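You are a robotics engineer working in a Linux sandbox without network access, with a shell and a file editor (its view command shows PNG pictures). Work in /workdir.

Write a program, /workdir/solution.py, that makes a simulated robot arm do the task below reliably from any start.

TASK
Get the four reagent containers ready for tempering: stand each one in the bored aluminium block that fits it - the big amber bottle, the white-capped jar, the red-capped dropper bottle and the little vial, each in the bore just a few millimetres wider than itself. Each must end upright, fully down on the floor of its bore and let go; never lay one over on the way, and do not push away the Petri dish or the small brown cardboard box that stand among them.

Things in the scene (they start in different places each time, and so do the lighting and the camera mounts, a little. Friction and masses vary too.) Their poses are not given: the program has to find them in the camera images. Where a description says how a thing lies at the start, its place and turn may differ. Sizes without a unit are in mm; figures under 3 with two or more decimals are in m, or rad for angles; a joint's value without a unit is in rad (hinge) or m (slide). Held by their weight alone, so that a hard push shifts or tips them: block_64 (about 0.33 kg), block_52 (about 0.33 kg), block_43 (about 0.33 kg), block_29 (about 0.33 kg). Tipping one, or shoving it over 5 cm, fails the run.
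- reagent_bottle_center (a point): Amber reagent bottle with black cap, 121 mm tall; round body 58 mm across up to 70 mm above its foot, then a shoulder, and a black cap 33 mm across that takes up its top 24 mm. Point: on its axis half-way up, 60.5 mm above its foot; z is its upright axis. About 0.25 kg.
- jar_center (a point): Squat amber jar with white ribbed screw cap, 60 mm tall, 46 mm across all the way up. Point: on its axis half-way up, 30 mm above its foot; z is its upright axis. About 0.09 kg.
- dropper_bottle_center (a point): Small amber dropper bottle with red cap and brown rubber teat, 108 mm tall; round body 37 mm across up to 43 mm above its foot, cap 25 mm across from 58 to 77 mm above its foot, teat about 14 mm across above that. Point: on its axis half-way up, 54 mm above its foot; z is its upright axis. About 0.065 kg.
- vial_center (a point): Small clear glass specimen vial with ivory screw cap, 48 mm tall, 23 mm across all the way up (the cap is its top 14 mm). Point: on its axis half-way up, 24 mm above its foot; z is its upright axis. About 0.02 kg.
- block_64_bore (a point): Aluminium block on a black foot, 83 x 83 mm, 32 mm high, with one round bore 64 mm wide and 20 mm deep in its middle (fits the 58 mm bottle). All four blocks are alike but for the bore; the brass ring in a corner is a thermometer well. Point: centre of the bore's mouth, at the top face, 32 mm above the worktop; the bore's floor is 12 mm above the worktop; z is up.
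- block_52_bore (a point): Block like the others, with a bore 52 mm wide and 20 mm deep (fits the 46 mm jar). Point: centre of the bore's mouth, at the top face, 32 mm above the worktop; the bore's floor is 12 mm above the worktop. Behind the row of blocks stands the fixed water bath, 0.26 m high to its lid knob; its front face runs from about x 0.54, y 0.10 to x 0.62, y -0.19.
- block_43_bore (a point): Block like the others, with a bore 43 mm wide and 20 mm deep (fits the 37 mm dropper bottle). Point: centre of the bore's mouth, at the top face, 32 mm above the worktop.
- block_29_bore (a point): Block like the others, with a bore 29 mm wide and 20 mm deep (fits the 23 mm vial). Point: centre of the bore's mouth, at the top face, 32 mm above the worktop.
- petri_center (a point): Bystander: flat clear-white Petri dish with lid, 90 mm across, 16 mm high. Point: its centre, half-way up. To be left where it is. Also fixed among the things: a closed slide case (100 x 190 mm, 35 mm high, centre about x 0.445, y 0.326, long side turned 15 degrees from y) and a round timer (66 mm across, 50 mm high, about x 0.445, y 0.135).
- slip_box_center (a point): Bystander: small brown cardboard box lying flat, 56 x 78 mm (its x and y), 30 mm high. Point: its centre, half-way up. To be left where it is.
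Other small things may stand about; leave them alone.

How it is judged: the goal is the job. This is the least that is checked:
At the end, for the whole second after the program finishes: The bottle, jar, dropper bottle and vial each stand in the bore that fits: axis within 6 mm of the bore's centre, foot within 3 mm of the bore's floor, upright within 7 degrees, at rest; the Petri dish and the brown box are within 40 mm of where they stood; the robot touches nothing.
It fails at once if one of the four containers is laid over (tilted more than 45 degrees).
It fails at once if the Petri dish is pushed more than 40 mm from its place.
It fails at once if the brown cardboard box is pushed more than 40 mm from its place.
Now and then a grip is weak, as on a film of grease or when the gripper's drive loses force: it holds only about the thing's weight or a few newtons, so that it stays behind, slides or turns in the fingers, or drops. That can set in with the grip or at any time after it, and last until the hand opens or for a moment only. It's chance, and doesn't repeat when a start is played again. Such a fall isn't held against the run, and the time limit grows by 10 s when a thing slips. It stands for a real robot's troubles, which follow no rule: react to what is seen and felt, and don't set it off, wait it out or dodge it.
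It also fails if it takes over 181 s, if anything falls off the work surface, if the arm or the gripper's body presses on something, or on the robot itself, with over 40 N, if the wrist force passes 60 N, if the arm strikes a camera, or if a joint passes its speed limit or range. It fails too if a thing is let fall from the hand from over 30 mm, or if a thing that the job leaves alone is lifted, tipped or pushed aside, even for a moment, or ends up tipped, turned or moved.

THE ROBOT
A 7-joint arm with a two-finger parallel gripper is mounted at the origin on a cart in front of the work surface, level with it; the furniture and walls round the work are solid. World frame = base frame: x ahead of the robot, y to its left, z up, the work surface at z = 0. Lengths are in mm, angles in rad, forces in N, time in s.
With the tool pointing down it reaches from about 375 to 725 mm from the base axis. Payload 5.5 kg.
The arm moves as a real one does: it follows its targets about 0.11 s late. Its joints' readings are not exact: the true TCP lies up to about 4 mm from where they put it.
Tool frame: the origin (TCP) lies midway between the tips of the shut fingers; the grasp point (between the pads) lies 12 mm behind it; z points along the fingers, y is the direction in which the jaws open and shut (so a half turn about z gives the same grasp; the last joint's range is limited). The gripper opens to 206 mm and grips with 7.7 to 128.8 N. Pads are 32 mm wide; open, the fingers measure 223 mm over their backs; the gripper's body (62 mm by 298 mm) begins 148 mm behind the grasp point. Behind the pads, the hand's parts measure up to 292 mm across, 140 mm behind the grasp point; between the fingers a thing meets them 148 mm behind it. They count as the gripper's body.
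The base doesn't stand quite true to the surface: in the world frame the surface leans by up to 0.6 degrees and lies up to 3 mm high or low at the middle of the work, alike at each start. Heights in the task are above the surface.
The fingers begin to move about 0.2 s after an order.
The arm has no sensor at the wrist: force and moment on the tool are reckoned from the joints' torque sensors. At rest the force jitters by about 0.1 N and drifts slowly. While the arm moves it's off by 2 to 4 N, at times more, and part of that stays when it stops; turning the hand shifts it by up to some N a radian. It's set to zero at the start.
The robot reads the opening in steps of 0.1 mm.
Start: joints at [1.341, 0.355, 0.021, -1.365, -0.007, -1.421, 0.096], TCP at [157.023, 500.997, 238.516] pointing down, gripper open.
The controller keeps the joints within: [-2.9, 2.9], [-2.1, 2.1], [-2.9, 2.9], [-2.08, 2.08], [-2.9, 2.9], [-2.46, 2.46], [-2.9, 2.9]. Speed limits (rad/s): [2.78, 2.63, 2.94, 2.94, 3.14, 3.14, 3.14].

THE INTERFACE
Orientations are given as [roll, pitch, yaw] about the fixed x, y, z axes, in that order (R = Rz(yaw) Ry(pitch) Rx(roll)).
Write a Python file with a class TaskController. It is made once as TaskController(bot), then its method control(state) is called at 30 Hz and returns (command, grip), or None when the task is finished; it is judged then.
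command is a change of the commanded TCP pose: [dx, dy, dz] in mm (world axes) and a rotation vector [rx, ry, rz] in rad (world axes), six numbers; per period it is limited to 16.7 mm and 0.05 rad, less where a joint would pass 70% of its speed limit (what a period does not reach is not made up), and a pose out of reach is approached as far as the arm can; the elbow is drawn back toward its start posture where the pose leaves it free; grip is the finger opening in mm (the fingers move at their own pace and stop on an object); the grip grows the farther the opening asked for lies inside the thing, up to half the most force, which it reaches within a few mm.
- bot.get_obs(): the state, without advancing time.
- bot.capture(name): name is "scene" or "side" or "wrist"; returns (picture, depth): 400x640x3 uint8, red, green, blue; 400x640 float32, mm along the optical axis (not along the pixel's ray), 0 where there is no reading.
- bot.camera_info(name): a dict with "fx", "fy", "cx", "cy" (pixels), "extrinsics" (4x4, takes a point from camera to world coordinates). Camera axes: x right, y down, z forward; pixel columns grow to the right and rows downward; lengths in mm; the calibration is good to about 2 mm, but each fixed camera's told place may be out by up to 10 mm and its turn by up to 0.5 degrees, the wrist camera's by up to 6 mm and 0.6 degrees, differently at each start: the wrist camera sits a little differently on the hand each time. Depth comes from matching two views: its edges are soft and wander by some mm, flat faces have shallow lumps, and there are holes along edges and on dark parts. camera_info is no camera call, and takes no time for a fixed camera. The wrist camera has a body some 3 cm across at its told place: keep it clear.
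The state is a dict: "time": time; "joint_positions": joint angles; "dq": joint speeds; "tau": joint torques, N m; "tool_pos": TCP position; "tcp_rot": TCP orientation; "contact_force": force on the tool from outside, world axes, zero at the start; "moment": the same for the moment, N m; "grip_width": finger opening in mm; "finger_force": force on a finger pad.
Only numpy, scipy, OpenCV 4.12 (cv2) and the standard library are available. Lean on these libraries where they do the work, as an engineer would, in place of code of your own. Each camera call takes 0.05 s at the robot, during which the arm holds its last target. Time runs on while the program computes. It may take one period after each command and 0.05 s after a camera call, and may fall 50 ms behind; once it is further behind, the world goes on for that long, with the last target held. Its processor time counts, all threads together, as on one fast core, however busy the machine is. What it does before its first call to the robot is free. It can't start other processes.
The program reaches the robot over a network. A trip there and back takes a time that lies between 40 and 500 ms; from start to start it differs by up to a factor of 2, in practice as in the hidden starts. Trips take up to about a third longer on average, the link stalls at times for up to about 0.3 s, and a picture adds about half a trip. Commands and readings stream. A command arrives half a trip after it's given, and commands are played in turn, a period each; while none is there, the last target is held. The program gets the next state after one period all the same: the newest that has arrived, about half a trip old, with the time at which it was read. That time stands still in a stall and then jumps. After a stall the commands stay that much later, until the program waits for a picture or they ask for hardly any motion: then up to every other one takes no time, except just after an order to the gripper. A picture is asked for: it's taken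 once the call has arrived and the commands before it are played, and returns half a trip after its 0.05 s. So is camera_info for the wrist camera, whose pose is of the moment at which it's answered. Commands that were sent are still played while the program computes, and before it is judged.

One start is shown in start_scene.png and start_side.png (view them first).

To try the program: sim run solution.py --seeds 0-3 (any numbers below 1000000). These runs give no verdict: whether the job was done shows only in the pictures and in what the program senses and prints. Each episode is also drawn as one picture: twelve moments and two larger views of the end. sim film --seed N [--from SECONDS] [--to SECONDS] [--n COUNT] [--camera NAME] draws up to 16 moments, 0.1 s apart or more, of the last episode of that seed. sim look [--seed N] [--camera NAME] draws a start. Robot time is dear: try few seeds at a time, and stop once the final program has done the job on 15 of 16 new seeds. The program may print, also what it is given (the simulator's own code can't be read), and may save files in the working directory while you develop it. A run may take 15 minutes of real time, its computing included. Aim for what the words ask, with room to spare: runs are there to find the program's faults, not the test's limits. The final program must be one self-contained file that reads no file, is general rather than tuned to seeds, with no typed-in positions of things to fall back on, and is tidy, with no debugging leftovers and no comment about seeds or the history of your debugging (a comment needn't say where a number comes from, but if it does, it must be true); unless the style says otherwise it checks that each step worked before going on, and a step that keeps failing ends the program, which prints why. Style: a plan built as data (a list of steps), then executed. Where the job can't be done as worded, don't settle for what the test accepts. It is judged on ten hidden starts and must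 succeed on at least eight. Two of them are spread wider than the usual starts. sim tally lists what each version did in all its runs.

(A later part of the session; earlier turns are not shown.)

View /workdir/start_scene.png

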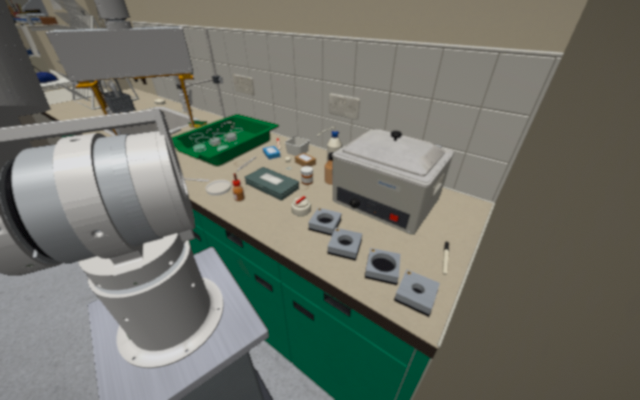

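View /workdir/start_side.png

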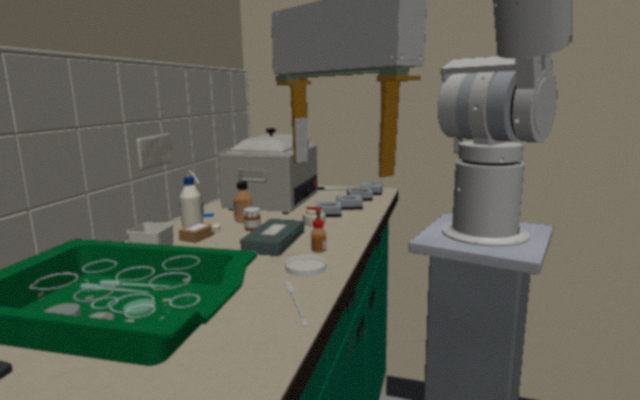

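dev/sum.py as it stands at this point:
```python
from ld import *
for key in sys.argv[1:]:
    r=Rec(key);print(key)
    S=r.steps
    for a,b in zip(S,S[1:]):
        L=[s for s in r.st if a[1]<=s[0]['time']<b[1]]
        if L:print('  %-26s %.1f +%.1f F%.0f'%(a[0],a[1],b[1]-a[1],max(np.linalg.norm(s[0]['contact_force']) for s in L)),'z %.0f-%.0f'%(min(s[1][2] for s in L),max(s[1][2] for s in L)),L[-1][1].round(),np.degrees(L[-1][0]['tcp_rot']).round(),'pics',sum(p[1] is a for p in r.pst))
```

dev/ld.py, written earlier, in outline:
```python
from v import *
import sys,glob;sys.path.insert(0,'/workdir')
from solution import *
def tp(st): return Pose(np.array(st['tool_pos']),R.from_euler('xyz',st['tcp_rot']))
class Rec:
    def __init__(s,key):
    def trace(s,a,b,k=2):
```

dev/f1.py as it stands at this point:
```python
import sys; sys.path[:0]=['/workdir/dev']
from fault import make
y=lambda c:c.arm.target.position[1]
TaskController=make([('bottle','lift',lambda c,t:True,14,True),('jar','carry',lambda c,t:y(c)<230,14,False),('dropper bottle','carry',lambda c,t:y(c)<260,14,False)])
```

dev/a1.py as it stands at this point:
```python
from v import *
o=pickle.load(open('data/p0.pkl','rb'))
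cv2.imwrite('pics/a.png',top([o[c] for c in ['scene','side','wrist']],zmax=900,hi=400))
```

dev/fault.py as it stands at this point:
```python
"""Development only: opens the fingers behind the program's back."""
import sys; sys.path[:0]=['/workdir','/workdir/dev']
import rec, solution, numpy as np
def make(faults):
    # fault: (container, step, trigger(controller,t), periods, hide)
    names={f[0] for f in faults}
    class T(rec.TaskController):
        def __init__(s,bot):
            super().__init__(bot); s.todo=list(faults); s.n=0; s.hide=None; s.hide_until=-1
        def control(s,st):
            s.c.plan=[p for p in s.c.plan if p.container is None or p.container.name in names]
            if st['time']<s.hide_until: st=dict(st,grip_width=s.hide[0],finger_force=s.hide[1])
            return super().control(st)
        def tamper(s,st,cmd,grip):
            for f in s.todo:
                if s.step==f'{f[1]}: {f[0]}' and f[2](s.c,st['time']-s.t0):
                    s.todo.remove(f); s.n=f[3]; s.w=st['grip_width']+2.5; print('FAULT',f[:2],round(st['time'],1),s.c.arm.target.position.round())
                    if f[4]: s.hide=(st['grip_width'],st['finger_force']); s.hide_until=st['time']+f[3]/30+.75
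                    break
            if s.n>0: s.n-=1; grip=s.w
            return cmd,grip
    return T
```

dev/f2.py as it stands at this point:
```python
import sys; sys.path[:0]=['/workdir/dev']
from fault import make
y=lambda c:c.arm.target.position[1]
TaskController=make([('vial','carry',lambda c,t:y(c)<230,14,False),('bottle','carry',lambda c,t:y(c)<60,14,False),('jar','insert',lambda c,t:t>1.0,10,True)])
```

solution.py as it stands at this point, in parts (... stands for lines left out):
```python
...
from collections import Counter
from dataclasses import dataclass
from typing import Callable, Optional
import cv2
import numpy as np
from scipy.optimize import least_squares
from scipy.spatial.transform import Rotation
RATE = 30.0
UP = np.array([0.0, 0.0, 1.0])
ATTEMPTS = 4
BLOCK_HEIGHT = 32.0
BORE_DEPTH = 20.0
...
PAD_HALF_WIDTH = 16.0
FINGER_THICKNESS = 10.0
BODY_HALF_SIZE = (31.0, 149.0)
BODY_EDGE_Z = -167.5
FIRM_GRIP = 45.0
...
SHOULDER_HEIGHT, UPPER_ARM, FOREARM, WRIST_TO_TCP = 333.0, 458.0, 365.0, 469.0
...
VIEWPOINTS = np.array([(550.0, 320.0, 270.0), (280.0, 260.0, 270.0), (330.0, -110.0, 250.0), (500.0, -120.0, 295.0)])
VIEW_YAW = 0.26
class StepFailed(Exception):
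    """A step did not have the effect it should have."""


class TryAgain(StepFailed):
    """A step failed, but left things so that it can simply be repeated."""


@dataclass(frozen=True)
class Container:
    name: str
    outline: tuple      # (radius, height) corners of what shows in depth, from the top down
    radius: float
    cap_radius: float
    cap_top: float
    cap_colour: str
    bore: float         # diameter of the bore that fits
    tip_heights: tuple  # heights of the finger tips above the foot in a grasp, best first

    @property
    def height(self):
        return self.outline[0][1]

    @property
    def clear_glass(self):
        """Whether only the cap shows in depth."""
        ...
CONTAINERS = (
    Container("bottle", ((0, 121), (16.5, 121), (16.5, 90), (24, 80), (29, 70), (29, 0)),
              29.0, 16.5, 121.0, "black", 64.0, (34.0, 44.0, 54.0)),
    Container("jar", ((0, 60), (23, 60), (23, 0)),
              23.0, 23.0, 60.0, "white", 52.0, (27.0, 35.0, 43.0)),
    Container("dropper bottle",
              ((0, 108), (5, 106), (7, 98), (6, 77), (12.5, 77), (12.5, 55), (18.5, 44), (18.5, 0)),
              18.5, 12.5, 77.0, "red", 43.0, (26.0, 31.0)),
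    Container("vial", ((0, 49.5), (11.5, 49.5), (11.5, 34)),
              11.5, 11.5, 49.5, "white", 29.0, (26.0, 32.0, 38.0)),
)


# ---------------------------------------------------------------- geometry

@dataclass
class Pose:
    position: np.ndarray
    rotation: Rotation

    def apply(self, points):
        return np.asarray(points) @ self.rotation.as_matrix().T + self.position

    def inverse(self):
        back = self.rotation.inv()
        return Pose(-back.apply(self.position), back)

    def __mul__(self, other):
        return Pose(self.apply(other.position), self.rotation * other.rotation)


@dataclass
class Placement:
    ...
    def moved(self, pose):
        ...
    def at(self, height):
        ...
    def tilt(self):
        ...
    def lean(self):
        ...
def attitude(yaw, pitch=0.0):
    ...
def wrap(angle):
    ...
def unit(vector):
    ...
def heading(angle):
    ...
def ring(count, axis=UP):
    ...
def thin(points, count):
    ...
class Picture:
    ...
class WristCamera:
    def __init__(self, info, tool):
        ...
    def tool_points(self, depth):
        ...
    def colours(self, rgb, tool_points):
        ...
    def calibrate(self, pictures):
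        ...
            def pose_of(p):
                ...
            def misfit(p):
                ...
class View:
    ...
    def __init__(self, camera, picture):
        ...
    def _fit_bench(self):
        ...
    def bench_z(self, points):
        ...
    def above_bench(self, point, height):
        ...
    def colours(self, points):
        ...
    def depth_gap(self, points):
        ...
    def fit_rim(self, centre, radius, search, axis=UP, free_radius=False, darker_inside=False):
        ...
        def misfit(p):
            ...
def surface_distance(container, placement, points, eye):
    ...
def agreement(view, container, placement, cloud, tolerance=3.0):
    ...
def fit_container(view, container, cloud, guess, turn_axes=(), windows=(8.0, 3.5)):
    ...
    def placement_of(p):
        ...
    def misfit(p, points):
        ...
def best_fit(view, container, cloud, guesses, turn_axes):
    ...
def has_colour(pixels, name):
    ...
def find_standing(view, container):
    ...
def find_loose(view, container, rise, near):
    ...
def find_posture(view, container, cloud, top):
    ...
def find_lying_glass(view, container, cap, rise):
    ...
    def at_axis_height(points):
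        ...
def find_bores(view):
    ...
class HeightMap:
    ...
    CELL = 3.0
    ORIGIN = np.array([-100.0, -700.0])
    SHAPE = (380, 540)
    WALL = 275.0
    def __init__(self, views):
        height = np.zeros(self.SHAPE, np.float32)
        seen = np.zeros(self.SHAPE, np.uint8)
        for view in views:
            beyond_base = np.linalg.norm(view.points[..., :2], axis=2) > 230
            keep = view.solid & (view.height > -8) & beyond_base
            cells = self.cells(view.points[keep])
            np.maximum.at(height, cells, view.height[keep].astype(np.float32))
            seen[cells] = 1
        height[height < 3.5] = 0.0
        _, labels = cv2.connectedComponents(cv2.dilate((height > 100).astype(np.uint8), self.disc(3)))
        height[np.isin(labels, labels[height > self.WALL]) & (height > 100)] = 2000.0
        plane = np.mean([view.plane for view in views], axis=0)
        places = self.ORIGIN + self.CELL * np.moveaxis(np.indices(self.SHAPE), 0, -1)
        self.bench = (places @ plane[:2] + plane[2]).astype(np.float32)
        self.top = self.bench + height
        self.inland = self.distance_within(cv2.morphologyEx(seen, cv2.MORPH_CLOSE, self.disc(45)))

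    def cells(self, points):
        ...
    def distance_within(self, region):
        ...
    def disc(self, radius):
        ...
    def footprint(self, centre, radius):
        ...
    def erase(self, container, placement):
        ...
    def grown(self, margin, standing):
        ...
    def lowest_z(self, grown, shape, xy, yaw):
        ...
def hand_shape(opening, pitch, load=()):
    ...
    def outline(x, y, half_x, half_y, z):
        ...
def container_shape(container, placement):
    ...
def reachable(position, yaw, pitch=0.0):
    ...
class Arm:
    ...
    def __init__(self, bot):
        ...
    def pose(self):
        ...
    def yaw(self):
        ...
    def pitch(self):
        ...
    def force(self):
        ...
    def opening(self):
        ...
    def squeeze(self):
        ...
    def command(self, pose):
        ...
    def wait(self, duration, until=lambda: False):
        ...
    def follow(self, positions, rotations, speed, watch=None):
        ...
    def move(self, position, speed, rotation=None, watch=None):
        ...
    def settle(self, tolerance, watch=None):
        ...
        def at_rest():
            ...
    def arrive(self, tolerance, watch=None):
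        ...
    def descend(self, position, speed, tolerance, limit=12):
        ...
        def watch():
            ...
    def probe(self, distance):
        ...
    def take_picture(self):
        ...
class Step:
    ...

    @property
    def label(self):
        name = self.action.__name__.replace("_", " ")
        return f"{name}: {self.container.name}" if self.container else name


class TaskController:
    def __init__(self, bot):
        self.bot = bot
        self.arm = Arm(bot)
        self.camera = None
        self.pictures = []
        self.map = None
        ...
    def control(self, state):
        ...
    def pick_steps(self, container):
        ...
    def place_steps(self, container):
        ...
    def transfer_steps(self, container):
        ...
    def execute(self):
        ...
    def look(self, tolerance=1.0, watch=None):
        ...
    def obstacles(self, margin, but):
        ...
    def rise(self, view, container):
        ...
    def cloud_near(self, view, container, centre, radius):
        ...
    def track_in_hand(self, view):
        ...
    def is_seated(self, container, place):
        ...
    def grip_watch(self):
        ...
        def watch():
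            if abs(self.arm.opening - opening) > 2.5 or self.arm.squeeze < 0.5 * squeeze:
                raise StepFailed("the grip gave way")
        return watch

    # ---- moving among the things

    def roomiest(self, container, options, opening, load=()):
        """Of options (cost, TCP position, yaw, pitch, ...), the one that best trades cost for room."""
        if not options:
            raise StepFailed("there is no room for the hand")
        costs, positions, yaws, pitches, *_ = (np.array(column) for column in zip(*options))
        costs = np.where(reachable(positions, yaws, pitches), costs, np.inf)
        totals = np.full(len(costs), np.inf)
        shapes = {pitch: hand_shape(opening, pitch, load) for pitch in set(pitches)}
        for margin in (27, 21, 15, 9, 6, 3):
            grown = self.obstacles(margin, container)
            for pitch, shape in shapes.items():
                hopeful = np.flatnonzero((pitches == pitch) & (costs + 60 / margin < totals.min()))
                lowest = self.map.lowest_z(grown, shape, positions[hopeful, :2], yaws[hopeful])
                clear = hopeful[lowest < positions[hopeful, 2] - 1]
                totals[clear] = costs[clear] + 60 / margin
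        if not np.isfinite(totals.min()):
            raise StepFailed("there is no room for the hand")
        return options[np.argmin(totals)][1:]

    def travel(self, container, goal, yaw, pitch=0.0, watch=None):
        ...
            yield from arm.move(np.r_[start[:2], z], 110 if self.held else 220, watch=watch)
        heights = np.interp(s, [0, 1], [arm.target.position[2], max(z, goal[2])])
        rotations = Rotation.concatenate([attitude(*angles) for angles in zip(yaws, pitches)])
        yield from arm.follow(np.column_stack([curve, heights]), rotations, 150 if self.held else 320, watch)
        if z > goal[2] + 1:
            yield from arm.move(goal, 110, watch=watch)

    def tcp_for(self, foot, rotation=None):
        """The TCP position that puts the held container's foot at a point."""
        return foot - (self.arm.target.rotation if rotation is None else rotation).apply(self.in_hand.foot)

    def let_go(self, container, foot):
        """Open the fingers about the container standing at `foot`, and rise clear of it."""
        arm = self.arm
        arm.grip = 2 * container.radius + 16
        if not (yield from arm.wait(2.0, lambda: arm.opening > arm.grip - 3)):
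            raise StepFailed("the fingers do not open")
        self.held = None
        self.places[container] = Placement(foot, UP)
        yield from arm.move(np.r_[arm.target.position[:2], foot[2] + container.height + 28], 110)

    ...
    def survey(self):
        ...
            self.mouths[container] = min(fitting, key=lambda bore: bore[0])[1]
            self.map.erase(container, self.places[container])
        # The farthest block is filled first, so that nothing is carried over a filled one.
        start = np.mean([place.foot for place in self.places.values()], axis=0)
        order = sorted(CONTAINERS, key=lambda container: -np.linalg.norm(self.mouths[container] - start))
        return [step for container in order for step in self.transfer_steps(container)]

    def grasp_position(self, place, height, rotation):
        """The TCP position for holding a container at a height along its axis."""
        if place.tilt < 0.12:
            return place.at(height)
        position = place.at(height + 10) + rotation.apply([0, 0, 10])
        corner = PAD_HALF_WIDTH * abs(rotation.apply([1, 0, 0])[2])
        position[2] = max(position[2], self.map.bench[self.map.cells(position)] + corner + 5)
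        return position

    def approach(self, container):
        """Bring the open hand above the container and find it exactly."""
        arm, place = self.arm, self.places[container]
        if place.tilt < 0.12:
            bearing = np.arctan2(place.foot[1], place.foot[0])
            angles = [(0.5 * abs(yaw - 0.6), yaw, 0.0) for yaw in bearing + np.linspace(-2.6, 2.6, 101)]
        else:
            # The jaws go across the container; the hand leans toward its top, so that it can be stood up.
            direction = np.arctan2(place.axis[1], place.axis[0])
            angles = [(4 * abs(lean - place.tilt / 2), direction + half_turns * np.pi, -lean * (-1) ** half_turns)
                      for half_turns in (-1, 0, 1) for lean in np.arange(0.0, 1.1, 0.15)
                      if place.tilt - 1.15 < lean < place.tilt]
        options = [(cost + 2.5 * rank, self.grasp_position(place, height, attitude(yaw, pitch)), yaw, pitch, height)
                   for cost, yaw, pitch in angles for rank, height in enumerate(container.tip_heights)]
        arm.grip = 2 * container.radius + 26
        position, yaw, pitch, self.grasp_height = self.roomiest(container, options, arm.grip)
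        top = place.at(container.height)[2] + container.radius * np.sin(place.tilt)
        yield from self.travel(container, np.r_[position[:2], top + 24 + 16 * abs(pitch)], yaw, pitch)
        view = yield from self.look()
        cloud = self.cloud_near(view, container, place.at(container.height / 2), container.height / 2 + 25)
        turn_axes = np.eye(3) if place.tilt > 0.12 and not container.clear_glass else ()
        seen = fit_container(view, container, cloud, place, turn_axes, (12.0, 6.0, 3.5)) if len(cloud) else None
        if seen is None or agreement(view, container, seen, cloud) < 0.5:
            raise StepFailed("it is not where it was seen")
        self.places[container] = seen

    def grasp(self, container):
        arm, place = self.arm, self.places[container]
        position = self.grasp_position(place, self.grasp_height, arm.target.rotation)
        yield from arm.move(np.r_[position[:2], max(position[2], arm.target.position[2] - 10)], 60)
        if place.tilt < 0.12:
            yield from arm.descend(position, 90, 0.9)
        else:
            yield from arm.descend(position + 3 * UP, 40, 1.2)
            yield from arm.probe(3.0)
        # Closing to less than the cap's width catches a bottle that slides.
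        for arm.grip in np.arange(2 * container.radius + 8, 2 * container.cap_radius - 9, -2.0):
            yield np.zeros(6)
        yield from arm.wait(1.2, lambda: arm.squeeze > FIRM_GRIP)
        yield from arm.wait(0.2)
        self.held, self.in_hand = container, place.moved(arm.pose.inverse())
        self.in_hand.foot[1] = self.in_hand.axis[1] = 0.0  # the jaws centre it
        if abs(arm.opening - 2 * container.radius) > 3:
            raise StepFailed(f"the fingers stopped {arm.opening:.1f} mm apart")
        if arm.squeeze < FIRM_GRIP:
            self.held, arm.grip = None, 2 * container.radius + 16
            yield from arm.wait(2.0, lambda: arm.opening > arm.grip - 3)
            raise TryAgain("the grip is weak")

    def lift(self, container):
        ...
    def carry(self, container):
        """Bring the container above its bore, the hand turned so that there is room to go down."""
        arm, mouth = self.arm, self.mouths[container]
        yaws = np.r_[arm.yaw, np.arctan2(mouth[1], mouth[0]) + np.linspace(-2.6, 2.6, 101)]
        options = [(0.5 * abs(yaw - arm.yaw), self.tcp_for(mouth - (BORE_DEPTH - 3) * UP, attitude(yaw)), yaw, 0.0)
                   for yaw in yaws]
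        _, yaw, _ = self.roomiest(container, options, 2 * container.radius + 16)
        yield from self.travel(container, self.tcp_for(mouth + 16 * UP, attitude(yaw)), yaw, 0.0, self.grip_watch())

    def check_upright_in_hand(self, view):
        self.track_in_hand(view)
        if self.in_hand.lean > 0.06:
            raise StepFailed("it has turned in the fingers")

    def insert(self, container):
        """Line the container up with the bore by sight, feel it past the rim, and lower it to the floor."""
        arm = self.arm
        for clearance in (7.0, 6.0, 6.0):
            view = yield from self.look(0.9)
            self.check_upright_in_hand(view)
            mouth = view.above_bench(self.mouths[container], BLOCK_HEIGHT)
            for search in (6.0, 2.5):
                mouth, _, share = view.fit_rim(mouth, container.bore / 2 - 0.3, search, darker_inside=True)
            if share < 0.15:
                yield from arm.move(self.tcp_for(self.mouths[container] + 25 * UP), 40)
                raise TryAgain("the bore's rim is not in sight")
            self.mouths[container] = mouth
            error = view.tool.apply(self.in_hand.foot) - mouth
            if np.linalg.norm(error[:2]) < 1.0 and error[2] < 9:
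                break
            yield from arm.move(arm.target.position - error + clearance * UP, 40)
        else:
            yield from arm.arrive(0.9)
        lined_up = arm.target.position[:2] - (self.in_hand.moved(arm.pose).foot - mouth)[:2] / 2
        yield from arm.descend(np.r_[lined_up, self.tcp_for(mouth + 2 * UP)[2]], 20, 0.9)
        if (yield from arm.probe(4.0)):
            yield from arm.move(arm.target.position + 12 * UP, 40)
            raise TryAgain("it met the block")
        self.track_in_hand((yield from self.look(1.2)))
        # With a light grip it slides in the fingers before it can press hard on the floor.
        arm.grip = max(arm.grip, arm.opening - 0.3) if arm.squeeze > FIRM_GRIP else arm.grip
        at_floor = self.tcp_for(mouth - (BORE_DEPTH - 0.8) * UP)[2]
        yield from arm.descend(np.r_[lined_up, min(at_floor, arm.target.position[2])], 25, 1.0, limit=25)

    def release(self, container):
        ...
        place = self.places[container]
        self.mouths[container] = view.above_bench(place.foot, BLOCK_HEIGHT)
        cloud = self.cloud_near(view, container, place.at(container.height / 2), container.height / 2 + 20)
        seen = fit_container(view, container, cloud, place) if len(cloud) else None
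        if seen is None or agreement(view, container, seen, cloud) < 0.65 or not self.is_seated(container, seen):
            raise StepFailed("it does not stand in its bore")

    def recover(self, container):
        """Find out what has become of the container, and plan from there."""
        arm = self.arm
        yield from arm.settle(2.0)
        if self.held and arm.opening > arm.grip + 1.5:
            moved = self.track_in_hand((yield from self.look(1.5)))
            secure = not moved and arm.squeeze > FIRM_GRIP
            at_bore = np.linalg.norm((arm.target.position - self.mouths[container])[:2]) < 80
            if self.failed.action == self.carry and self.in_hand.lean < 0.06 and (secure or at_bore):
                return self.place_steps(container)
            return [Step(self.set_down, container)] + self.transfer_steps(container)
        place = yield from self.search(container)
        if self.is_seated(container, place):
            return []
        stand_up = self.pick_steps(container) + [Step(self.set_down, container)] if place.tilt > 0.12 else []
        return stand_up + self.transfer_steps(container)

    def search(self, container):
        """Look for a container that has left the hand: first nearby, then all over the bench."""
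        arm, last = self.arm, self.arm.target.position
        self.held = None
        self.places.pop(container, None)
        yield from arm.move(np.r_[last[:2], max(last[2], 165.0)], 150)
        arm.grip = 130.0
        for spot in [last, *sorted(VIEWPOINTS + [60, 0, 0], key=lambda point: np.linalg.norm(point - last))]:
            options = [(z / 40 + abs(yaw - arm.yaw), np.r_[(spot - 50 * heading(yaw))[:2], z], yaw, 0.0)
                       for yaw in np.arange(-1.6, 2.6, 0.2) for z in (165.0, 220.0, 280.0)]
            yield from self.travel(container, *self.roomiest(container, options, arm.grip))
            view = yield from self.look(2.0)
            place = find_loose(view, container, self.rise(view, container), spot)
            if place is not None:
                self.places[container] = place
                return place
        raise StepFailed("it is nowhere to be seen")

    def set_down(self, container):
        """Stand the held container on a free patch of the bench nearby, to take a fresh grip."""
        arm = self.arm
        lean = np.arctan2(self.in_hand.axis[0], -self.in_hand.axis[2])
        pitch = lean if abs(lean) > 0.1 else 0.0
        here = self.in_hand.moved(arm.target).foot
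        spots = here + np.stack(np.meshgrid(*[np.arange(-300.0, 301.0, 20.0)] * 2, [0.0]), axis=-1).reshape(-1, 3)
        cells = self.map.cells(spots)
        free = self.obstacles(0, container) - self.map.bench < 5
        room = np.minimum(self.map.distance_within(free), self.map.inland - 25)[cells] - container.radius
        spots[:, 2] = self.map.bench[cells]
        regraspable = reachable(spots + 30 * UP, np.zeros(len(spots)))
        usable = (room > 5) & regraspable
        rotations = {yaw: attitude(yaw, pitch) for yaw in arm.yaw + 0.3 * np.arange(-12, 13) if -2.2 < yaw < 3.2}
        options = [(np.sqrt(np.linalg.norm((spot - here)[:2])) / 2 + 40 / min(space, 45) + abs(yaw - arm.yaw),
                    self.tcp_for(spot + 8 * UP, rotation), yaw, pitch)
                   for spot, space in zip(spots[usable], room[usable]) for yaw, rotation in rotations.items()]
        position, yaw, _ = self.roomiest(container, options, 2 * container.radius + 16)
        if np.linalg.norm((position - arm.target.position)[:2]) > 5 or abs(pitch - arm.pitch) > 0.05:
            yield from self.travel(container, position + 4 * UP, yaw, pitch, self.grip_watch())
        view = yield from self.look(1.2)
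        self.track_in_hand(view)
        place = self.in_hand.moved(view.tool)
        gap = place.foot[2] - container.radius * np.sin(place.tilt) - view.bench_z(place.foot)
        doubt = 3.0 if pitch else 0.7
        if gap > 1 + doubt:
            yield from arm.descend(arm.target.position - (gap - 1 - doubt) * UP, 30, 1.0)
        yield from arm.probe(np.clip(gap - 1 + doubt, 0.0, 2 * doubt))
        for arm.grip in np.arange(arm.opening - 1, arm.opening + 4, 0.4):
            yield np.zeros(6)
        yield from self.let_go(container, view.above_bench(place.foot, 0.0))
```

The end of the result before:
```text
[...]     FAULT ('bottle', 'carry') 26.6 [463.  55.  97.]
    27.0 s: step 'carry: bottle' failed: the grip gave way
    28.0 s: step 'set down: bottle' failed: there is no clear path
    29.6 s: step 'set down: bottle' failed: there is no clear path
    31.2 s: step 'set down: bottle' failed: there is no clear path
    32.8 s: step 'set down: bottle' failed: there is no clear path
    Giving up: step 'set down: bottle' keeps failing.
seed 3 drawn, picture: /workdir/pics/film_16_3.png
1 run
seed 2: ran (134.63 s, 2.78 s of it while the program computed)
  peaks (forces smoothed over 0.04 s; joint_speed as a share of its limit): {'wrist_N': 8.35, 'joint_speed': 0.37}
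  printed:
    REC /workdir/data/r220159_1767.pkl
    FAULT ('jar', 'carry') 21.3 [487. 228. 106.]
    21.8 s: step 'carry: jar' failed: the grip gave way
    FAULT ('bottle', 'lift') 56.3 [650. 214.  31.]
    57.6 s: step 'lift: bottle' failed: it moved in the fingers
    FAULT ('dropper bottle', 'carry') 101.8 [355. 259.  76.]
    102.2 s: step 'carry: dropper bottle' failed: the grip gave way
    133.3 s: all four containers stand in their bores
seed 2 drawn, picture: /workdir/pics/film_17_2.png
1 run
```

```bash
cd /workdir; python3 dev/sum.py 1767 1764; cat > dev/sh.py <<'E'
from ld import *
ims=[]
for a in sys.argv[1:]:
    key,t0,t1=a.split(':');r=Rec(key);ks=[k for k in range(len(r.pics)) if float(t0)<=r.pst[k][0]<=float(t1)]
    for k in ks:
        im=cv2.resize(r.pics[k].rgb[90:290,180:440,::-1],None,fx=1.5,fy=1.5,interpolation=cv2.INTER_CUBIC);cv2.putText(im,'%s %d %.1f %s'%(key,k,r.pst[k][0],r.pst[k][1] and r.pst[k][1][0]),(3,15),0,.5,(0,0,255),2);ims.append(im)
while len(ims)%5:ims.append(ims[0]*0)
cv2.imwrite('pics/a.png',np.vstack([np.hstack(ims[i:i+5]) for i in range(0,len(ims),5)]))
E
python3 dev/sh.py 1767:21:33 1767:56:64 1767:101:115 1764:26:29
```

View /workdir/pics/a.png

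```text
1767
  survey                     0.0 +9.7 F5 z 238-295 [ 500. -120.  295.] [-180.   -0.   15.] pics 4
  approach: jar              9.7 +4.8 F5 z 82-295 [540. 360.  82.] [-180.   -0.   96.] pics 1
  grasp: jar                 14.5 +2.8 F4 z 41-82 [540. 359.  41.] [180.  -0.  96.] pics 0
  lift: jar                  17.3 +1.1 F3 z 41-51 [540. 359.  51.] [-180.   -0.   96.] pics 1
  carry: jar                 18.4 +3.3 F4 z 51-106 [474. 165. 106.] [-180.   -0.   96.] pics 0
  recover: jar               21.8 +3.8 F3 z 106-165 [503. 124. 165.] [180.  -0. 126.] pics 1
  approach: jar              25.6 +2.9 F3 z 81-165 [479. 214.  81.] [-180.   -0.   81.] pics 1
  grasp: jar                 28.5 +2.9 F7 z 40-81 [479. 213.  40.] [-180.   -0.   81.] pics 0
  lift: jar                  31.4 +1.0 F3 z 40-50 [479. 213.  50.] [180.  -0.  81.] pics 1
  carry: jar                 32.4 +6.5 F4 z 50-105 [ 455. -294.   82.] [180.  -0.  92.] pics 0
  insert: jar                38.9 +7.1 F2 z 49-82 [ 455. -294.   49.] [-180.   -0.   92.] pics 3
  release: jar               46.0 +1.7 F3 z 49-94 [ 455. -294.   94.] [180.  -0.  92.] pics 1
  approach: bottle           47.7 +4.7 F4 z 94-141 [652. 214. 141.] [180.  -0. 108.] pics 1
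  grasp: bottle              52.4 +3.9 F3 z 31-141 [650. 214.  31.] [-180.   -0.  108.] pics 0
  lift: bottle               56.3 +1.1 F5 z 31-41 [650. 214.  41.] [-180.   -0.  108.] pics 1
  recover: bottle            57.4 +0.6 F4 z 41-41 [650. 214.  41.] [-180.   -0.  108.] pics 1
  set down: bottle           58.0 +7.4 F5 z 38-146 [690. 214. 146.] [180.  -0. 108.] pics 1
  approach: bottle           65.5 +1.3 F3 z 142-146 [690. 213. 142.] [-180.    0.  103.] pics 1
  grasp: bottle              66.8 +4.3 F11 z 31-142 [690. 215.  31.] [180.  -0. 104.] pics 0
  lift: bottle               71.1 +1.1 F11 z 31-41 [690. 215.  41.] [-180.    0.  104.] pics 1
  carry: bottle              72.2 +7.2 F5 z 41-106 [ 445. -192.   75.] [-180.   -0.  104.] pics 0
  insert: bottle             79.5 +7.3 F4 z 41-75 [ 445. -192.   41.] [-180.   -0.  104.] pics 3
  release: bottle            86.8 +2.5 F3 z 41-156 [ 445. -192.  156.] [-180.   -0.  104.] pics 1
  approach: dropper bottle   89.2 +4.5 F4 z 129-156 [431. 470. 129.] [-180.   -0.  104.] pics 1
  grasp: dropper bottle      93.8 +3.7 F3 z 24-129 [430. 469.  24.] [-180.   -0.  104.] pics 0
  lift: dropper bottle       97.5 +1.1 F2 z 24-34 [430. 469.  34.] [180.  -0. 104.] pics 1
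  carry: dropper bottle      98.5 +3.6 F3 z 34-76 [354. 222.  76.] [-180.   -0.   74.] pics 0
  recover: dropper bottle    102.2 +1.0 F3 z 76-76 [354. 222.  76.] [-180.   -0.   69.] pics 1
  set down: dropper bottle   103.2 +9.2 F3 z 76-133 [334. 222. 133.] [180.  -0.  69.] pics 1
  approach: dropper bottle   112.3 +2.3 F3 z 129-133 [344. 232. 129.] [180.   0.  34.] pics 1
  grasp: dropper bottle      114.7 +4.1 F4 z 23-129 [354. 231.  23.] [180.  -0.  34.] pics 0
  lift: dropper bottle       118.8 +1.0 F3 z 23-33 [354. 231.  33.] [-180.   -0.   34.] pics 1
  carry: dropper bottle      119.8 +3.7 F4 z 33-70 [458.  17.  70.] [180.  -0.  34.] pics 0
  insert: dropper bottle     123.5 +7.1 F3 z 35-70 [457.  15.  35.] [180.  -0.  34.] pics 3
  release: dropper bottle    130.7 +2.4 F3 z 35-144 [457.  15. 144.] [-180.   -0.   34.] pics 1
1764
  survey                     0.0 +10.0 F5 z 238-295 [ 500. -120.  295.] [-180.   -0.   15.] pics 4
  approach: dropper bottle   10.0 +4.1 F5 z 128-295 [318. 361. 128.] [180.  -0.  34.] pics 1
  approach: bottle           14.1 +3.7 F3 z 128-142 [599. 248. 142.] [180.  -0.  79.] pics 1
  grasp: bottle              17.8 +4.0 F3 z 31-142 [599. 249.  31.] [-180.   -0.   79.] pics 0
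  lift: bottle               21.8 +1.1 F5 z 31-41 [599. 249.  41.] [180.  -0.  79.] pics 1
  carry: bottle              22.9 +4.1 F6 z 41-97 [454.  11.  97.] [-180.   -0.   79.] pics 0
  recover: bottle            27.0 +0.8 F23 z 97-97 [454.  11.  97.] [180.  -0.  79.] pics 1
  recover: bottle            27.8 +1.6 F6 z 97-97 [454.  11.  97.] [180.  -0.  79.] pics 1
  recover: bottle            29.4 +1.6 F7 z 97-97 [454.  11.  97.] [180.  -0.  79.] pics 1
  recover: bottle            31.0 +1.6 F10 z 97-97 [454.  11.  97.] [180.  -0.  79.] pics 1
```

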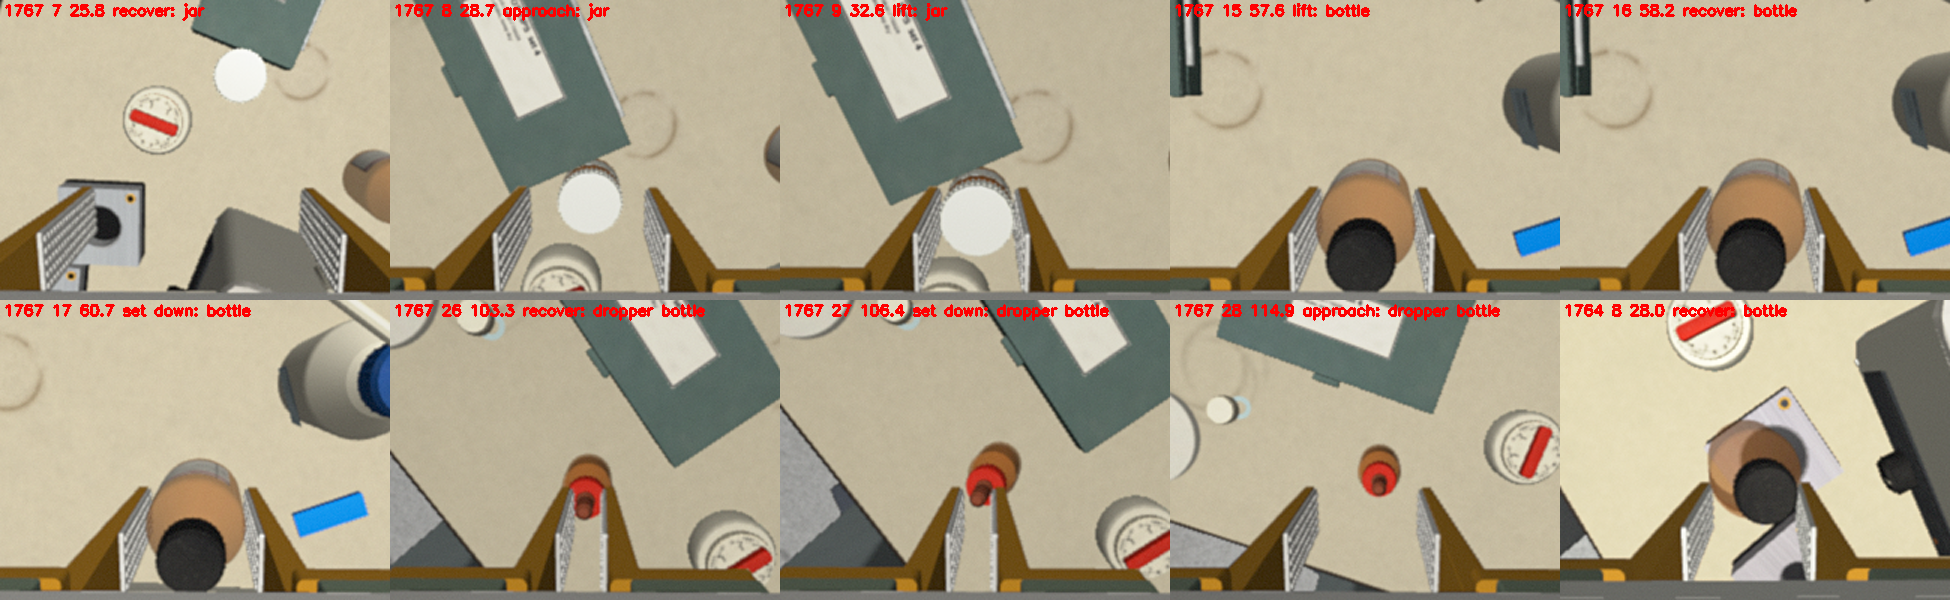

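```bash
cd /workdir; cat >> dev/ld.py <<'E'
import solution
by={k.name:k for k in CONTAINERS}
def ctl(r,t):
    class B:
        def get_obs(s): return [x for x in r.st if x[0]['time']<=t][-1][0]
    c=solution.TaskController(B());c.camera=r.cam;c.map=HeightMap([View(r.cam,p) for p in r.pics[:5]])
    for k in CONTAINERS:c.map.erase(k,Placement(*r.steps[1][2][k.name]))
    st=[s for s in r.steps if s[1]<=t][-1];c.places={by[m]:Placement(*v) for m,v in st[2].items()};c.mouths={by[m]:v for m,v in st[3].items()}
    if st[4]:c.in_hand=Placement(*st[4])
    c.arm.grip=[x for x in r.st if x[0]['time']<=t][-1][2]
    return c
E
cat > dev/t10.py <<'E'
from ld import *
r=Rec('1764');r.trace(26.5,28,3);c=ctl(r,28.5);c.held=by['bottle'];print(c.in_hand)
o=c.roomiest
def ro(*a):x=o(*a);print(x);return x
c.roomiest=ro
try:next(c.set_down(c.held))
except Exception as e:print(e)
M=c.map;cv2.imwrite('pics/a.png',cv2.resize(np.vstack([cv2.applyColorMap(np.clip(x[::-1,::-1][40:300,60:500],0,255).astype(np.uint8),cv2.COLORMAP_TURBO) for x in (np.sqrt(np.maximum(M.top-M.bench,0))*15,M.inland)]),None,fx=3,fy=3,interpolation=0))
E
python3 dev/t10.py
```

View /workdir/pics/a.png

```text
26.52 [465.9  69.8  97.2] [ 9.6 37.1  0.5] [ 0.3  0.8 -4.8] g 26.0 57.0 64.4 carry: bottle
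26.62 [462.6  55.2  97.2] [ 9.  37.2  0.4] [ 0.6  0.9 -3.4] g 26.0 57.0 64.4 carry: bottle
26.73 [459.6  40.6  97.2] [ 8.3 37.3  0.5] [-0.3 -0.2 -4.6] g 26.0 57.0 64.4 carry: bottle
26.82 [456.8  25.9  97.2] [ 8.  38.7  0.5] [-0.2 -0.4 -4.6] g 26.0 57.0 64.4 carry: bottle
26.93 [454.2  11.2  97.2] [ 7.1 37.6  0.5] [ 0.5  0.4 -3.5] g 26.0 57.0 64.4 carry: bottle
27.02 [454.2  11.2  97.2] [ 4.3 22.9  0.5] [ 0.2  0.9 -1.4] g 26.0 59.0 0.0 recover: bottle
27.12 [454.2  11.2  97.2] [1.9 8.2 0.7] [-0.7 -0.1 -2.1] g 26.0 59.5 0.0 recover: bottle
27.23 [454.2  11.2  97.2] [-0.3 -1.9  0.7] [-0.3 -2.8 -1.5] g 26.0 59.5 0.0 recover: bottle
27.32 [454.2  11.2  97.2] [-0.5 -2.6  0.6] [-0.3 -0.5 -1.9] g 26.0 59.5 0.1 recover: bottle
27.43 [454.2  11.2  97.2] [-0.5 -2.5  0.6] [-0.7 -0.5 -2. ] g 26.0 59.2 0.3 recover: bottle
27.52 [454.2  11.2  97.2] [-0.3 -2.2  0.6] [-0.7 -1.1 -2.8] g 26.0 52.0 61.4 recover: bottle
27.62 [454.2  11.2  97.2] [-0.2 -1.6  0.6] [-0.2 -2.  -2.5] g 26.0 51.9 61.5 recover: bottle
27.73 [454.2  11.2  97.2] [-0.2 -1.1  0.6] [-0.1 -2.6 -2.2] g 26.0 51.9 61.6 recover: bottle
Placement(foot=array([-34.845,   3.772,   8.657]), axis=array([ 0.86,  0.  , -0.51]))
(array([602.008, 274.553,  39.843]), np.float64(-0.4214525016412194), np.float64(1.0350442464305039))
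there is no clear path
```

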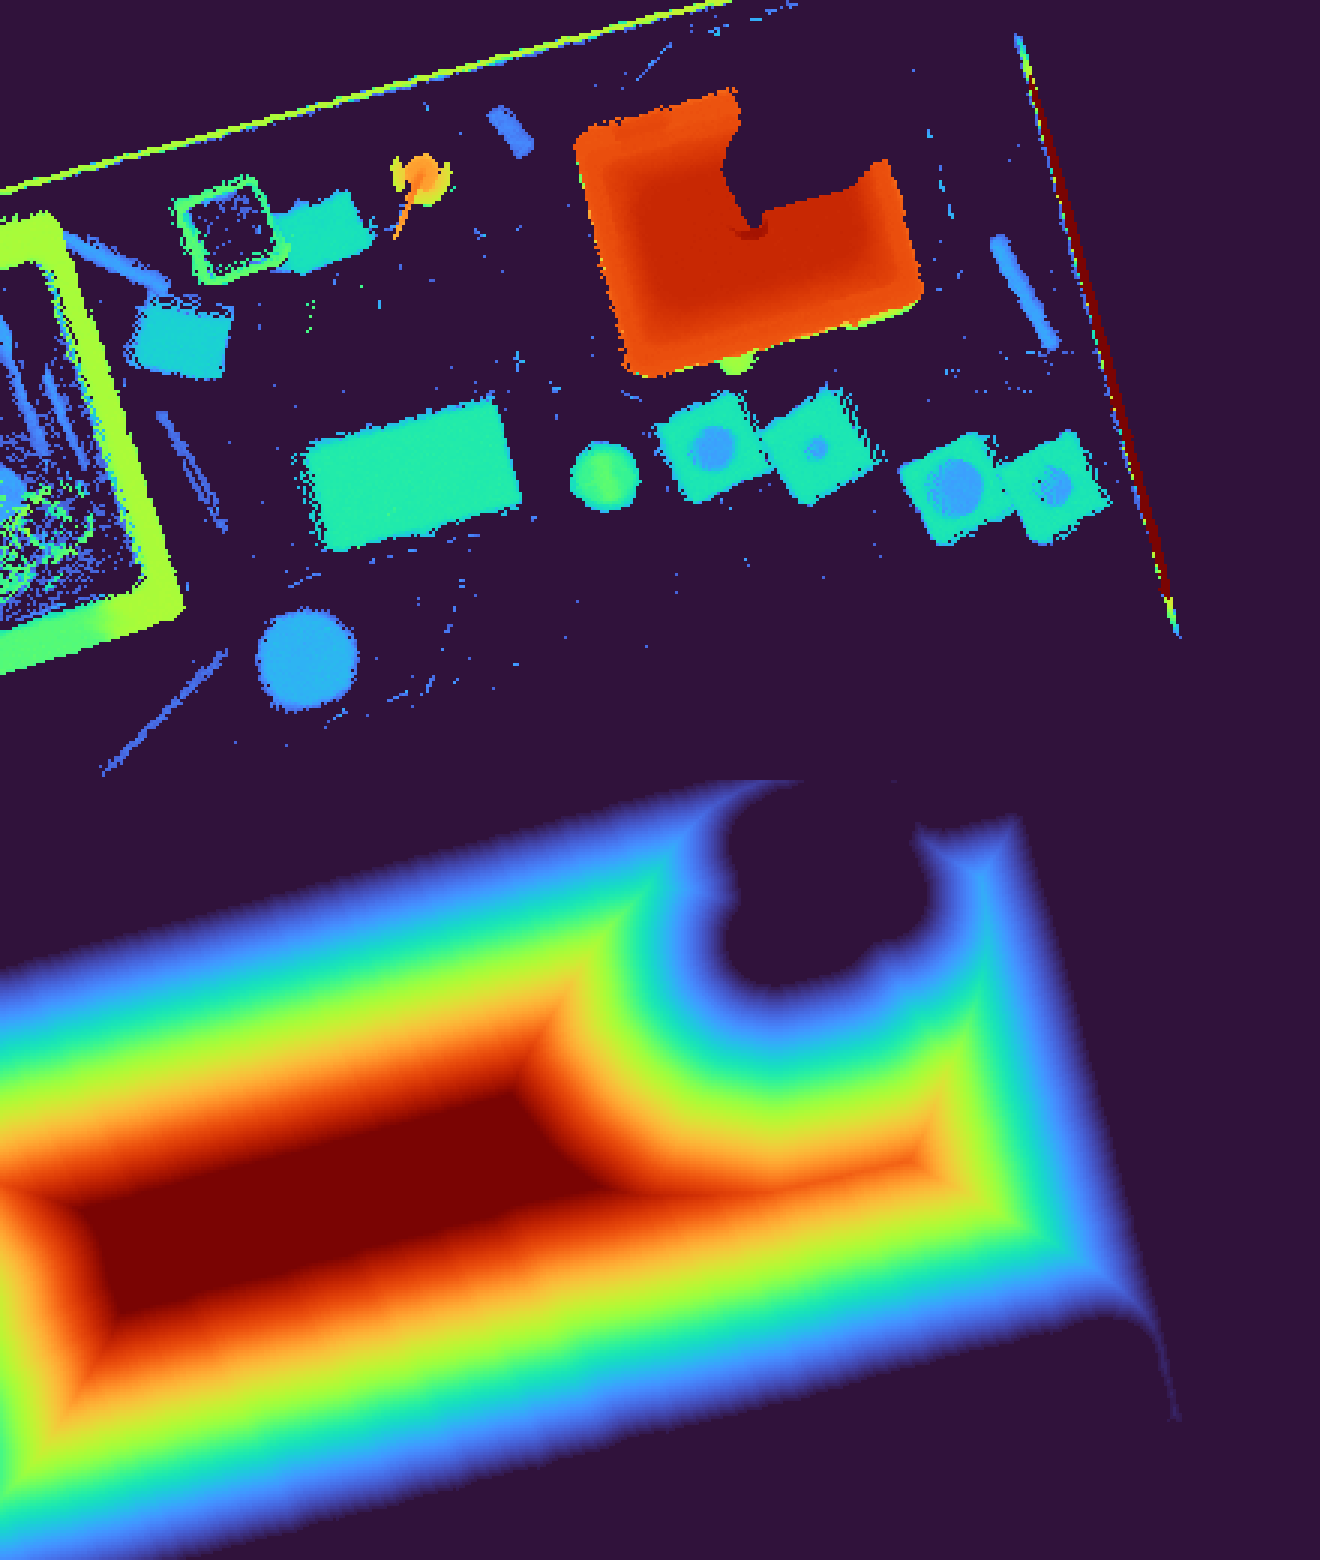

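```bash
cd /workdir; python3 - <<'E'
s=open('solution.py').read()
def rep(a,b):
    global s
    assert s.count(a)==1,a
    s=s.replace(a,b)
def block(a,b,new):
    global s
    i=s.index(a);j=s.index(b,i) if b else len(s)
    s=s[:i]+new+s[j:]
rep("""        height[height < 3.5] = 0.0
""","""        _, labels, stats, _ = cv2.connectedComponentsWithStats((height > 3.5).astype(np.uint8))
        height[(labels == 0) | (stats[labels, cv2.CC_STAT_AREA] < 9)] = 0.0  # noise and stray readings
""")
block("    def roomiest(","    def tcp_for(",'''    def rank_by_room(self, container, options, opening):
        """The options that are in reach and clear, those that best trade cost for room first."""
        costs, positions, yaws, pitches = (np.array([getattr(option, name) for option in options])
                                           for name in ("cost", "position", "yaw", "pitch"))
        totals = np.full(len(options), np.inf)
        waiting = reachable(positions, yaws, pitches) if options else []
        shapes = {pitch: hand_shape(opening, pitch) for pitch in set(pitches)}
        for margin in (27, 21, 15, 9, 6, 3):
            grown = self.obstacles(margin, container)
            for pitch, shape in shapes.items():
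                tried = np.flatnonzero(waiting & (pitches == pitch) & (costs + 60 / margin < totals.min() + 4))
                lowest = self.map.lowest_z(grown, shape, positions[tried, :2], yaws[tried])
                clear = tried[lowest < positions[tried, 2] - 1]
                totals[clear] = costs[clear] + 60 / margin
                waiting[clear] = False
        return [options[i] for i in np.argsort(totals) if np.isfinite(totals[i])]

    def go_above(self, container, options, opening, watch=None):
        """Travel to the best of the options to which there is a way; returns that option."""
        ranked = self.rank_by_room(container, options, opening)
        for option in ranked[::max(1, len(ranked) // 10)]:
            goal = option.position + option.hover * UP
            route = self.route(container, goal, option.yaw, option.pitch)
            if route is not None:
                yield from self.travel(route, goal, watch)
                return option
        raise StepFailed("there is no clear way there" if ranked else "there is no room for the hand")

    def route(self, container, goal, yaw, pitch):
        """A low and short level curve to a pose that clears everything: (points, yaws, pitches), or None."""
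        arm, start = self.arm, self.arm.target.position
        load = container_shape(self.held, self.in_hand) if self.held else ()
        sweep = np.linspace(arm.pitch, pitch, 1 + int(np.ceil(abs(pitch - arm.pitch) / 0.2 - 0.05)))
        shapes = [hand_shape(max(arm.opening, arm.grip), angle, load) for angle in sweep]
        s = np.linspace(0, 1, 41)
        spread = min(np.linalg.norm(goal[:2] - start[:2]) / 300 + abs(pitch - arm.pitch) / 2, 1.0)
        spread = spread * np.linspace(-240, 240, 9 if len(sweep) == 1 else 5)
        bends = (start[:2] + goal[:2]) / 2 + np.stack(np.meshgrid(spread, spread), axis=-1).reshape(-1, 1, 2)
        curves = np.outer((1 - s) ** 2, start[:2]) + (2 * s * (1 - s))[:, None] * bends + np.outer(s ** 2, goal[:2])
        costs = np.linalg.norm(np.diff(curves, axis=1), axis=2).sum(axis=1)
        if self.held:
            # What is dropped near the bench's edge falls off it.
            costs += 10 * np.clip(120 - self.map.inland[self.map.cells(curves)], 0, None).mean(axis=1)
        best_cost, best = np.inf, None
        for margin in (18, 9, 3):
            grown = self.obstacles(margin, container if self.held else None)
            for begin, end in ((0, 1), (0, 0.55), (0.45, 1)):
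                turned = np.interp(s, [begin, end], [0, 1])
                yaws, pitches = arm.yaw + (yaw - arm.yaw) * turned, arm.pitch + (pitch - arm.pitch) * turned
                z = np.full(len(curves), min(start[2], goal[2]))
                for i, shape in enumerate(shapes):
                    part = abs(turned * (len(shapes) - 1) - i) < 1
                    lowest = self.map.lowest_z(grown, shape, curves[:, part], yaws[None, part]).max(axis=1)
                    z = np.maximum(z, lowest + (14 if self.held else 18))
                cost = costs + (6 if self.held else 2) * z + 3000 / margin + 60 * (1 - end + begin)
                paths = np.dstack([curves, np.broadcast_to(z[:, None], curves.shape[:2])])
                cost[~reachable(paths, yaws, pitches)[:, 3:-3].all(axis=1) | (z > 330)] = np.inf
                if cost.min() < best_cost:
                    best_cost, best = cost.min(), (paths[np.argmin(cost)], yaws, pitches)
            if best and best[0][0, 2] < max(start[2], goal[2]) + 20:
                break
        return best

    def travel(self, route, goal, watch):
        """Go up to a route, along it, and down to the goal."""
        arm = self.arm
        path, yaws, pitches = route
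        level = path[0, 2]
        if level > arm.target.position[2] + 1:
            yield from arm.move(path[0], 110 if self.held else 220, watch=watch)
        path[:, 2] = np.linspace(arm.target.position[2], max(level, goal[2]), len(path))
        rotations = Rotation.concatenate([attitude(*angles) for angles in zip(yaws, pitches)])
        yield from arm.follow(path, rotations, 150 if self.held else 320, watch)
        if level > goal[2] + 1:
            yield from arm.move(goal, 110, watch=watch)

''')
rep('''class TaskController:''','''@dataclass
class Option:
    """A pose in which the hand could work, and how far above it the hand stops first."""
    cost: float
    position: np.ndarray
    yaw: float
    pitch: float
    hover: float
    grasp_height: float = 0.0


class TaskController:''')
block("        options = [(cost + 2.5 * rank","        view = yield from self.look()",'''        top = place.at(container.height)[2] + container.radius * np.sin(place.tilt)
        options = []
        for cost, yaw, pitch in angles:
            for rank, height in enumerate(container.tip_heights):
                position = self.grasp_position(place, height, yaw, pitch)
                hover = top + 24 + PAD_HALF_WIDTH * abs(pitch) - position[2]
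                options.append(Option(cost + 2.5 * rank, position, yaw, pitch, hover, height))
        arm.grip = 2 * container.radius + 26
        self.grasp_height = (yield from self.go_above(container, options, arm.grip)).grasp_height
''')
rep("""    def grasp_position(self, place, height, rotation):""","""    def grasp_position(self, place, height, yaw, pitch):""")
rep("""        position = place.at(height + 10) + rotation.apply([0, 0, 10])
        corner = PAD_HALF_WIDTH * abs(rotation.apply([1, 0, 0])[2])
""","""        position = place.at(height + 10) + attitude(yaw, pitch).apply([0, 0, 10])
        corner = PAD_HALF_WIDTH * abs(np.sin(pitch))
""")
rep("self.grasp_position(place, self.grasp_height, arm.target.rotation)","self.grasp_position(place, self.grasp_height, arm.yaw, arm.pitch)")
block("        options = [(0.5 * abs(yaw - arm.yaw), self.tcp_for(mouth","    def check_upright_in_hand",'''        foot = mouth - (BORE_DEPTH - 3) * UP
        options = [Option(0.5 * abs(yaw - arm.yaw), self.tcp_for(foot, attitude(yaw)), yaw, 0.0, BORE_DEPTH + 13)
                   for yaw in yaws]
        yield from self.go_above(container, options, 2 * container.radius + 16, self.grip_watch())

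''')
block("    def check_upright_in_hand","    def insert(","")
rep("""            self.check_upright_in_hand(view)
""","""            self.track_in_hand(view)
            if self.in_hand.lean > 0.06:
                raise StepFailed("it has turned in the fingers")
""")
block("    def recover(",None,'''    def recover(self, container):
        """Find out what has become of the container, and plan from there."""
        arm = self.arm
        yield from arm.wait(0.4)
        yield from arm.settle(2.0)
        widths = 2 * np.array([container.radius, container.cap_radius])
        if self.held and arm.opening > arm.grip + 0.1 and abs(arm.opening - widths).min() < 2.5:
            view = yield from self.look(1.5)
            try:
                moved = self.track_in_hand(view)
            except StepFailed:
                return [Step(self.search, container)]
            secure = not moved and arm.squeeze > FIRM_GRIP
            at_bore = np.linalg.norm((arm.target.position - self.mouths[container])[:2]) < 40
            if self.failed.action == self.carry and self.in_hand.lean < 0.06 and (secure or at_bore):
                return self.place_steps(container)
            return [Step(self.set_down, container)] + self.transfer_steps(container)
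        return [Step(self.search, container)]

    def search(self, container):
        """Look for a container that the hand no longer holds: first nearby, then all over the bench."""
        arm, last = self.arm, self.arm.target.position
        self.held = None
        self.places.pop(container, None)
        if arm.opening < 2 * container.radius + 10:
            # It may still be between the fingers, leaning on one.
            for arm.grip in np.arange(arm.opening, arm.opening + 10, 0.5):
                yield np.zeros(6)
            yield from arm.wait(0.3)
        yield from arm.move(np.r_[last[:2], max(last[2], 165.0)], 110)
        arm.grip = 130.0
        for spot in [last, *sorted(VIEWPOINTS + [60, 0, 0], key=lambda point: np.linalg.norm(point - last))]:
            options = [Option(z / 40 + abs(yaw - arm.yaw), np.r_[(spot - 50 * heading(yaw))[:2], z], yaw, 0.0, 0.0)
                       for yaw in np.arange(-1.6, 2.6, 0.2) for z in (165.0, 220.0, 280.0)]
            yield from self.go_above(container, options, arm.grip)
            view = yield from self.look(2.0)
            place = find_loose(view, container, self.rise(view, container), spot)
            if place is None:
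                continue
            self.places[container] = place
            if self.is_seated(container, place):
                return []
            stand_up = self.pick_steps(container) + [Step(self.set_down, container)] if place.tilt > 0.12 else []
            return stand_up + self.transfer_steps(container)
        raise StepFailed("it is nowhere to be seen")

    def free_spots(self, container, near):
        """Clear patches of bench on which the container could stand, with a cost for each, best first."""
        spots = near + np.stack(np.meshgrid(*[np.arange(-400.0, 401.0, 20.0)] * 2, [0.0]), axis=-1).reshape(-1, 3)
        cells = self.map.cells(spots)
        spots[:, 2] = self.map.bench[cells]
        free = self.obstacles(0, container) - self.map.bench < 3
        room = np.minimum(self.map.distance_within(free), self.map.inland - 25)[cells] - container.radius
        usable = (room > 6) & reachable(spots + 30 * UP, np.zeros(len(spots)))
        costs = np.linalg.norm(spots - near, axis=1)[usable] / 50 + 40 / np.minimum(room[usable], 45)
        return [(costs[i], spots[usable][i]) for i in np.argsort(costs)[:120]]

    def set_down(self, container):
        """Stand the held container on the bench, to take a fresh grip."""
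        arm = self.arm
        lean = np.arctan2(self.in_hand.axis[0], -self.in_hand.axis[2])
        pitch = lean if abs(lean) > 0.1 else 0.0
        here = self.in_hand.moved(arm.target)
        if here.tilt > 0.15 or here.foot[2] > self.map.bench[self.map.cells(here.foot)] + 15:
            offsets = {yaw: self.tcp_for(8 * UP, attitude(yaw, pitch))
                       for yaw in arm.yaw + 0.3 * np.arange(-12, 13) if -2.2 < yaw < 3.2}
            options = [Option(cost + abs(yaw - arm.yaw), spot + offset, yaw, pitch, 4.0)
                       for cost, spot in self.free_spots(container, here.foot) for yaw, offset in offsets.items()]
            yield from self.go_above(container, options, 2 * container.radius + 16, self.grip_watch())
        view = yield from self.look(1.2)
        self.track_in_hand(view)
        place = self.in_hand.moved(view.tool)
        if place.tilt > 0.25:
            raise StepFailed("it would not stand")
        gap = place.foot[2] - container.radius * np.sin(place.tilt) - view.bench_z(place.foot)
        doubt = 3.0 if pitch else 0.7
        if gap > 1 + doubt:
            yield from arm.descend(arm.target.position - (gap - 1 - doubt) * UP, 30, 1.0)
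        yield from arm.probe(np.clip(gap - 1 + doubt, 0.0, 2 * doubt))
        for arm.grip in np.arange(arm.opening - 1, arm.opening + 4, 0.4):
            yield np.zeros(6)
        yield from self.let_go(container, view.above_bench(place.foot, 0.0))
''')
rep("""        arm.grip = 2 * container.radius + 16
        if not""","""        arm.grip = 2 * container.radius + 16
        if not""")
open('solution.py','w').write(s)
E
sed -i "s/s.c.plan=\[p for.*/s.c.plan[:]=[p for p in s.c.plan if p.container is None or p.container.name in names]/" dev/fault.py
python3 - <<'E'
s=open('/workdir/dev/fault.py').read()
s=s.replace("s.todo=list(faults);","""s.todo=list(faults); o=s.c.transfer_steps; s.c.transfer_steps=lambda c:o(c) if c.name in names else [];""")
open('/workdir/dev/fault.py','w').write(s)
E
cat > dev/f1.py <<'E'
import sys; sys.path[:0]=['/workdir/dev']
from fault import make
y=lambda c:c.arm.target.position[1]
TaskController=make([('dropper bottle','carry',lambda c,t:y(c)<150,30,False),('jar','carry',lambda c,t:y(c)<130,30,False)])
E
sim run dev/f1.py --seeds 2 & sim run dev/f2.py --seeds 3; wait
```

```text
seed 2: ran (49.16 s, 4.47 s of it while the program computed)
  peaks (forces smoothed over 0.04 s; joint_speed as a share of its limit): {'wrist_N': 8.67, 'joint_speed': 0.36}
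  printed:
    REC /workdir/data/r220432_1886.pkl
    FAULT ('jar', 'carry') 21.9 [498. 129.  88.]
    22.3 s: step 'carry: jar' failed: the grip gave way
    34.1 s: step 'approach: jar' failed: there is no room for the hand
    38.9 s: step 'approach: jar' failed: there is no room for the hand
    43.1 s: step 'approach: jar' failed: there is no room for the hand
    47.5 s: step 'approach: jar' failed: there is no room for the hand
    Giving up: step 'approach: jar' keeps failing.
seed 2 drawn, picture: /workdir/pics/film_19_2.png
1 run
seed 3: ran (76.73 s, 1.66 s of it while the program computed)
  peaks (forces smoothed over 0.04 s; joint_speed as a share of its limit): {'wrist_N': 7.5, 'joint_speed': 0.36}
  printed:
    REC /workdir/data/r220432_1883.pkl
    FAULT ('bottle', 'carry') 23.2 [464.  60.  97.]
    23.5 s: step 'carry: bottle' failed: the grip gave way
    FAULT ('vial', 'carry') 62.8 [478. 226.  88.]
    63.1 s: step 'carry: vial' failed: the grip gave way
    67.8 s: step 'approach: vial' failed: there is no room for the hand
    70.0 s: step 'approach: vial' failed: there is no room for the hand
    72.2 s: step 'approach: vial' failed: there is no room for the hand
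    75.3 s: step 'approach: vial' failed: there is no room for the hand
    Giving up: step 'approach: vial' keeps failing.
seed 3 drawn, picture: /workdir/pics/film_18_3.png
1 run
```

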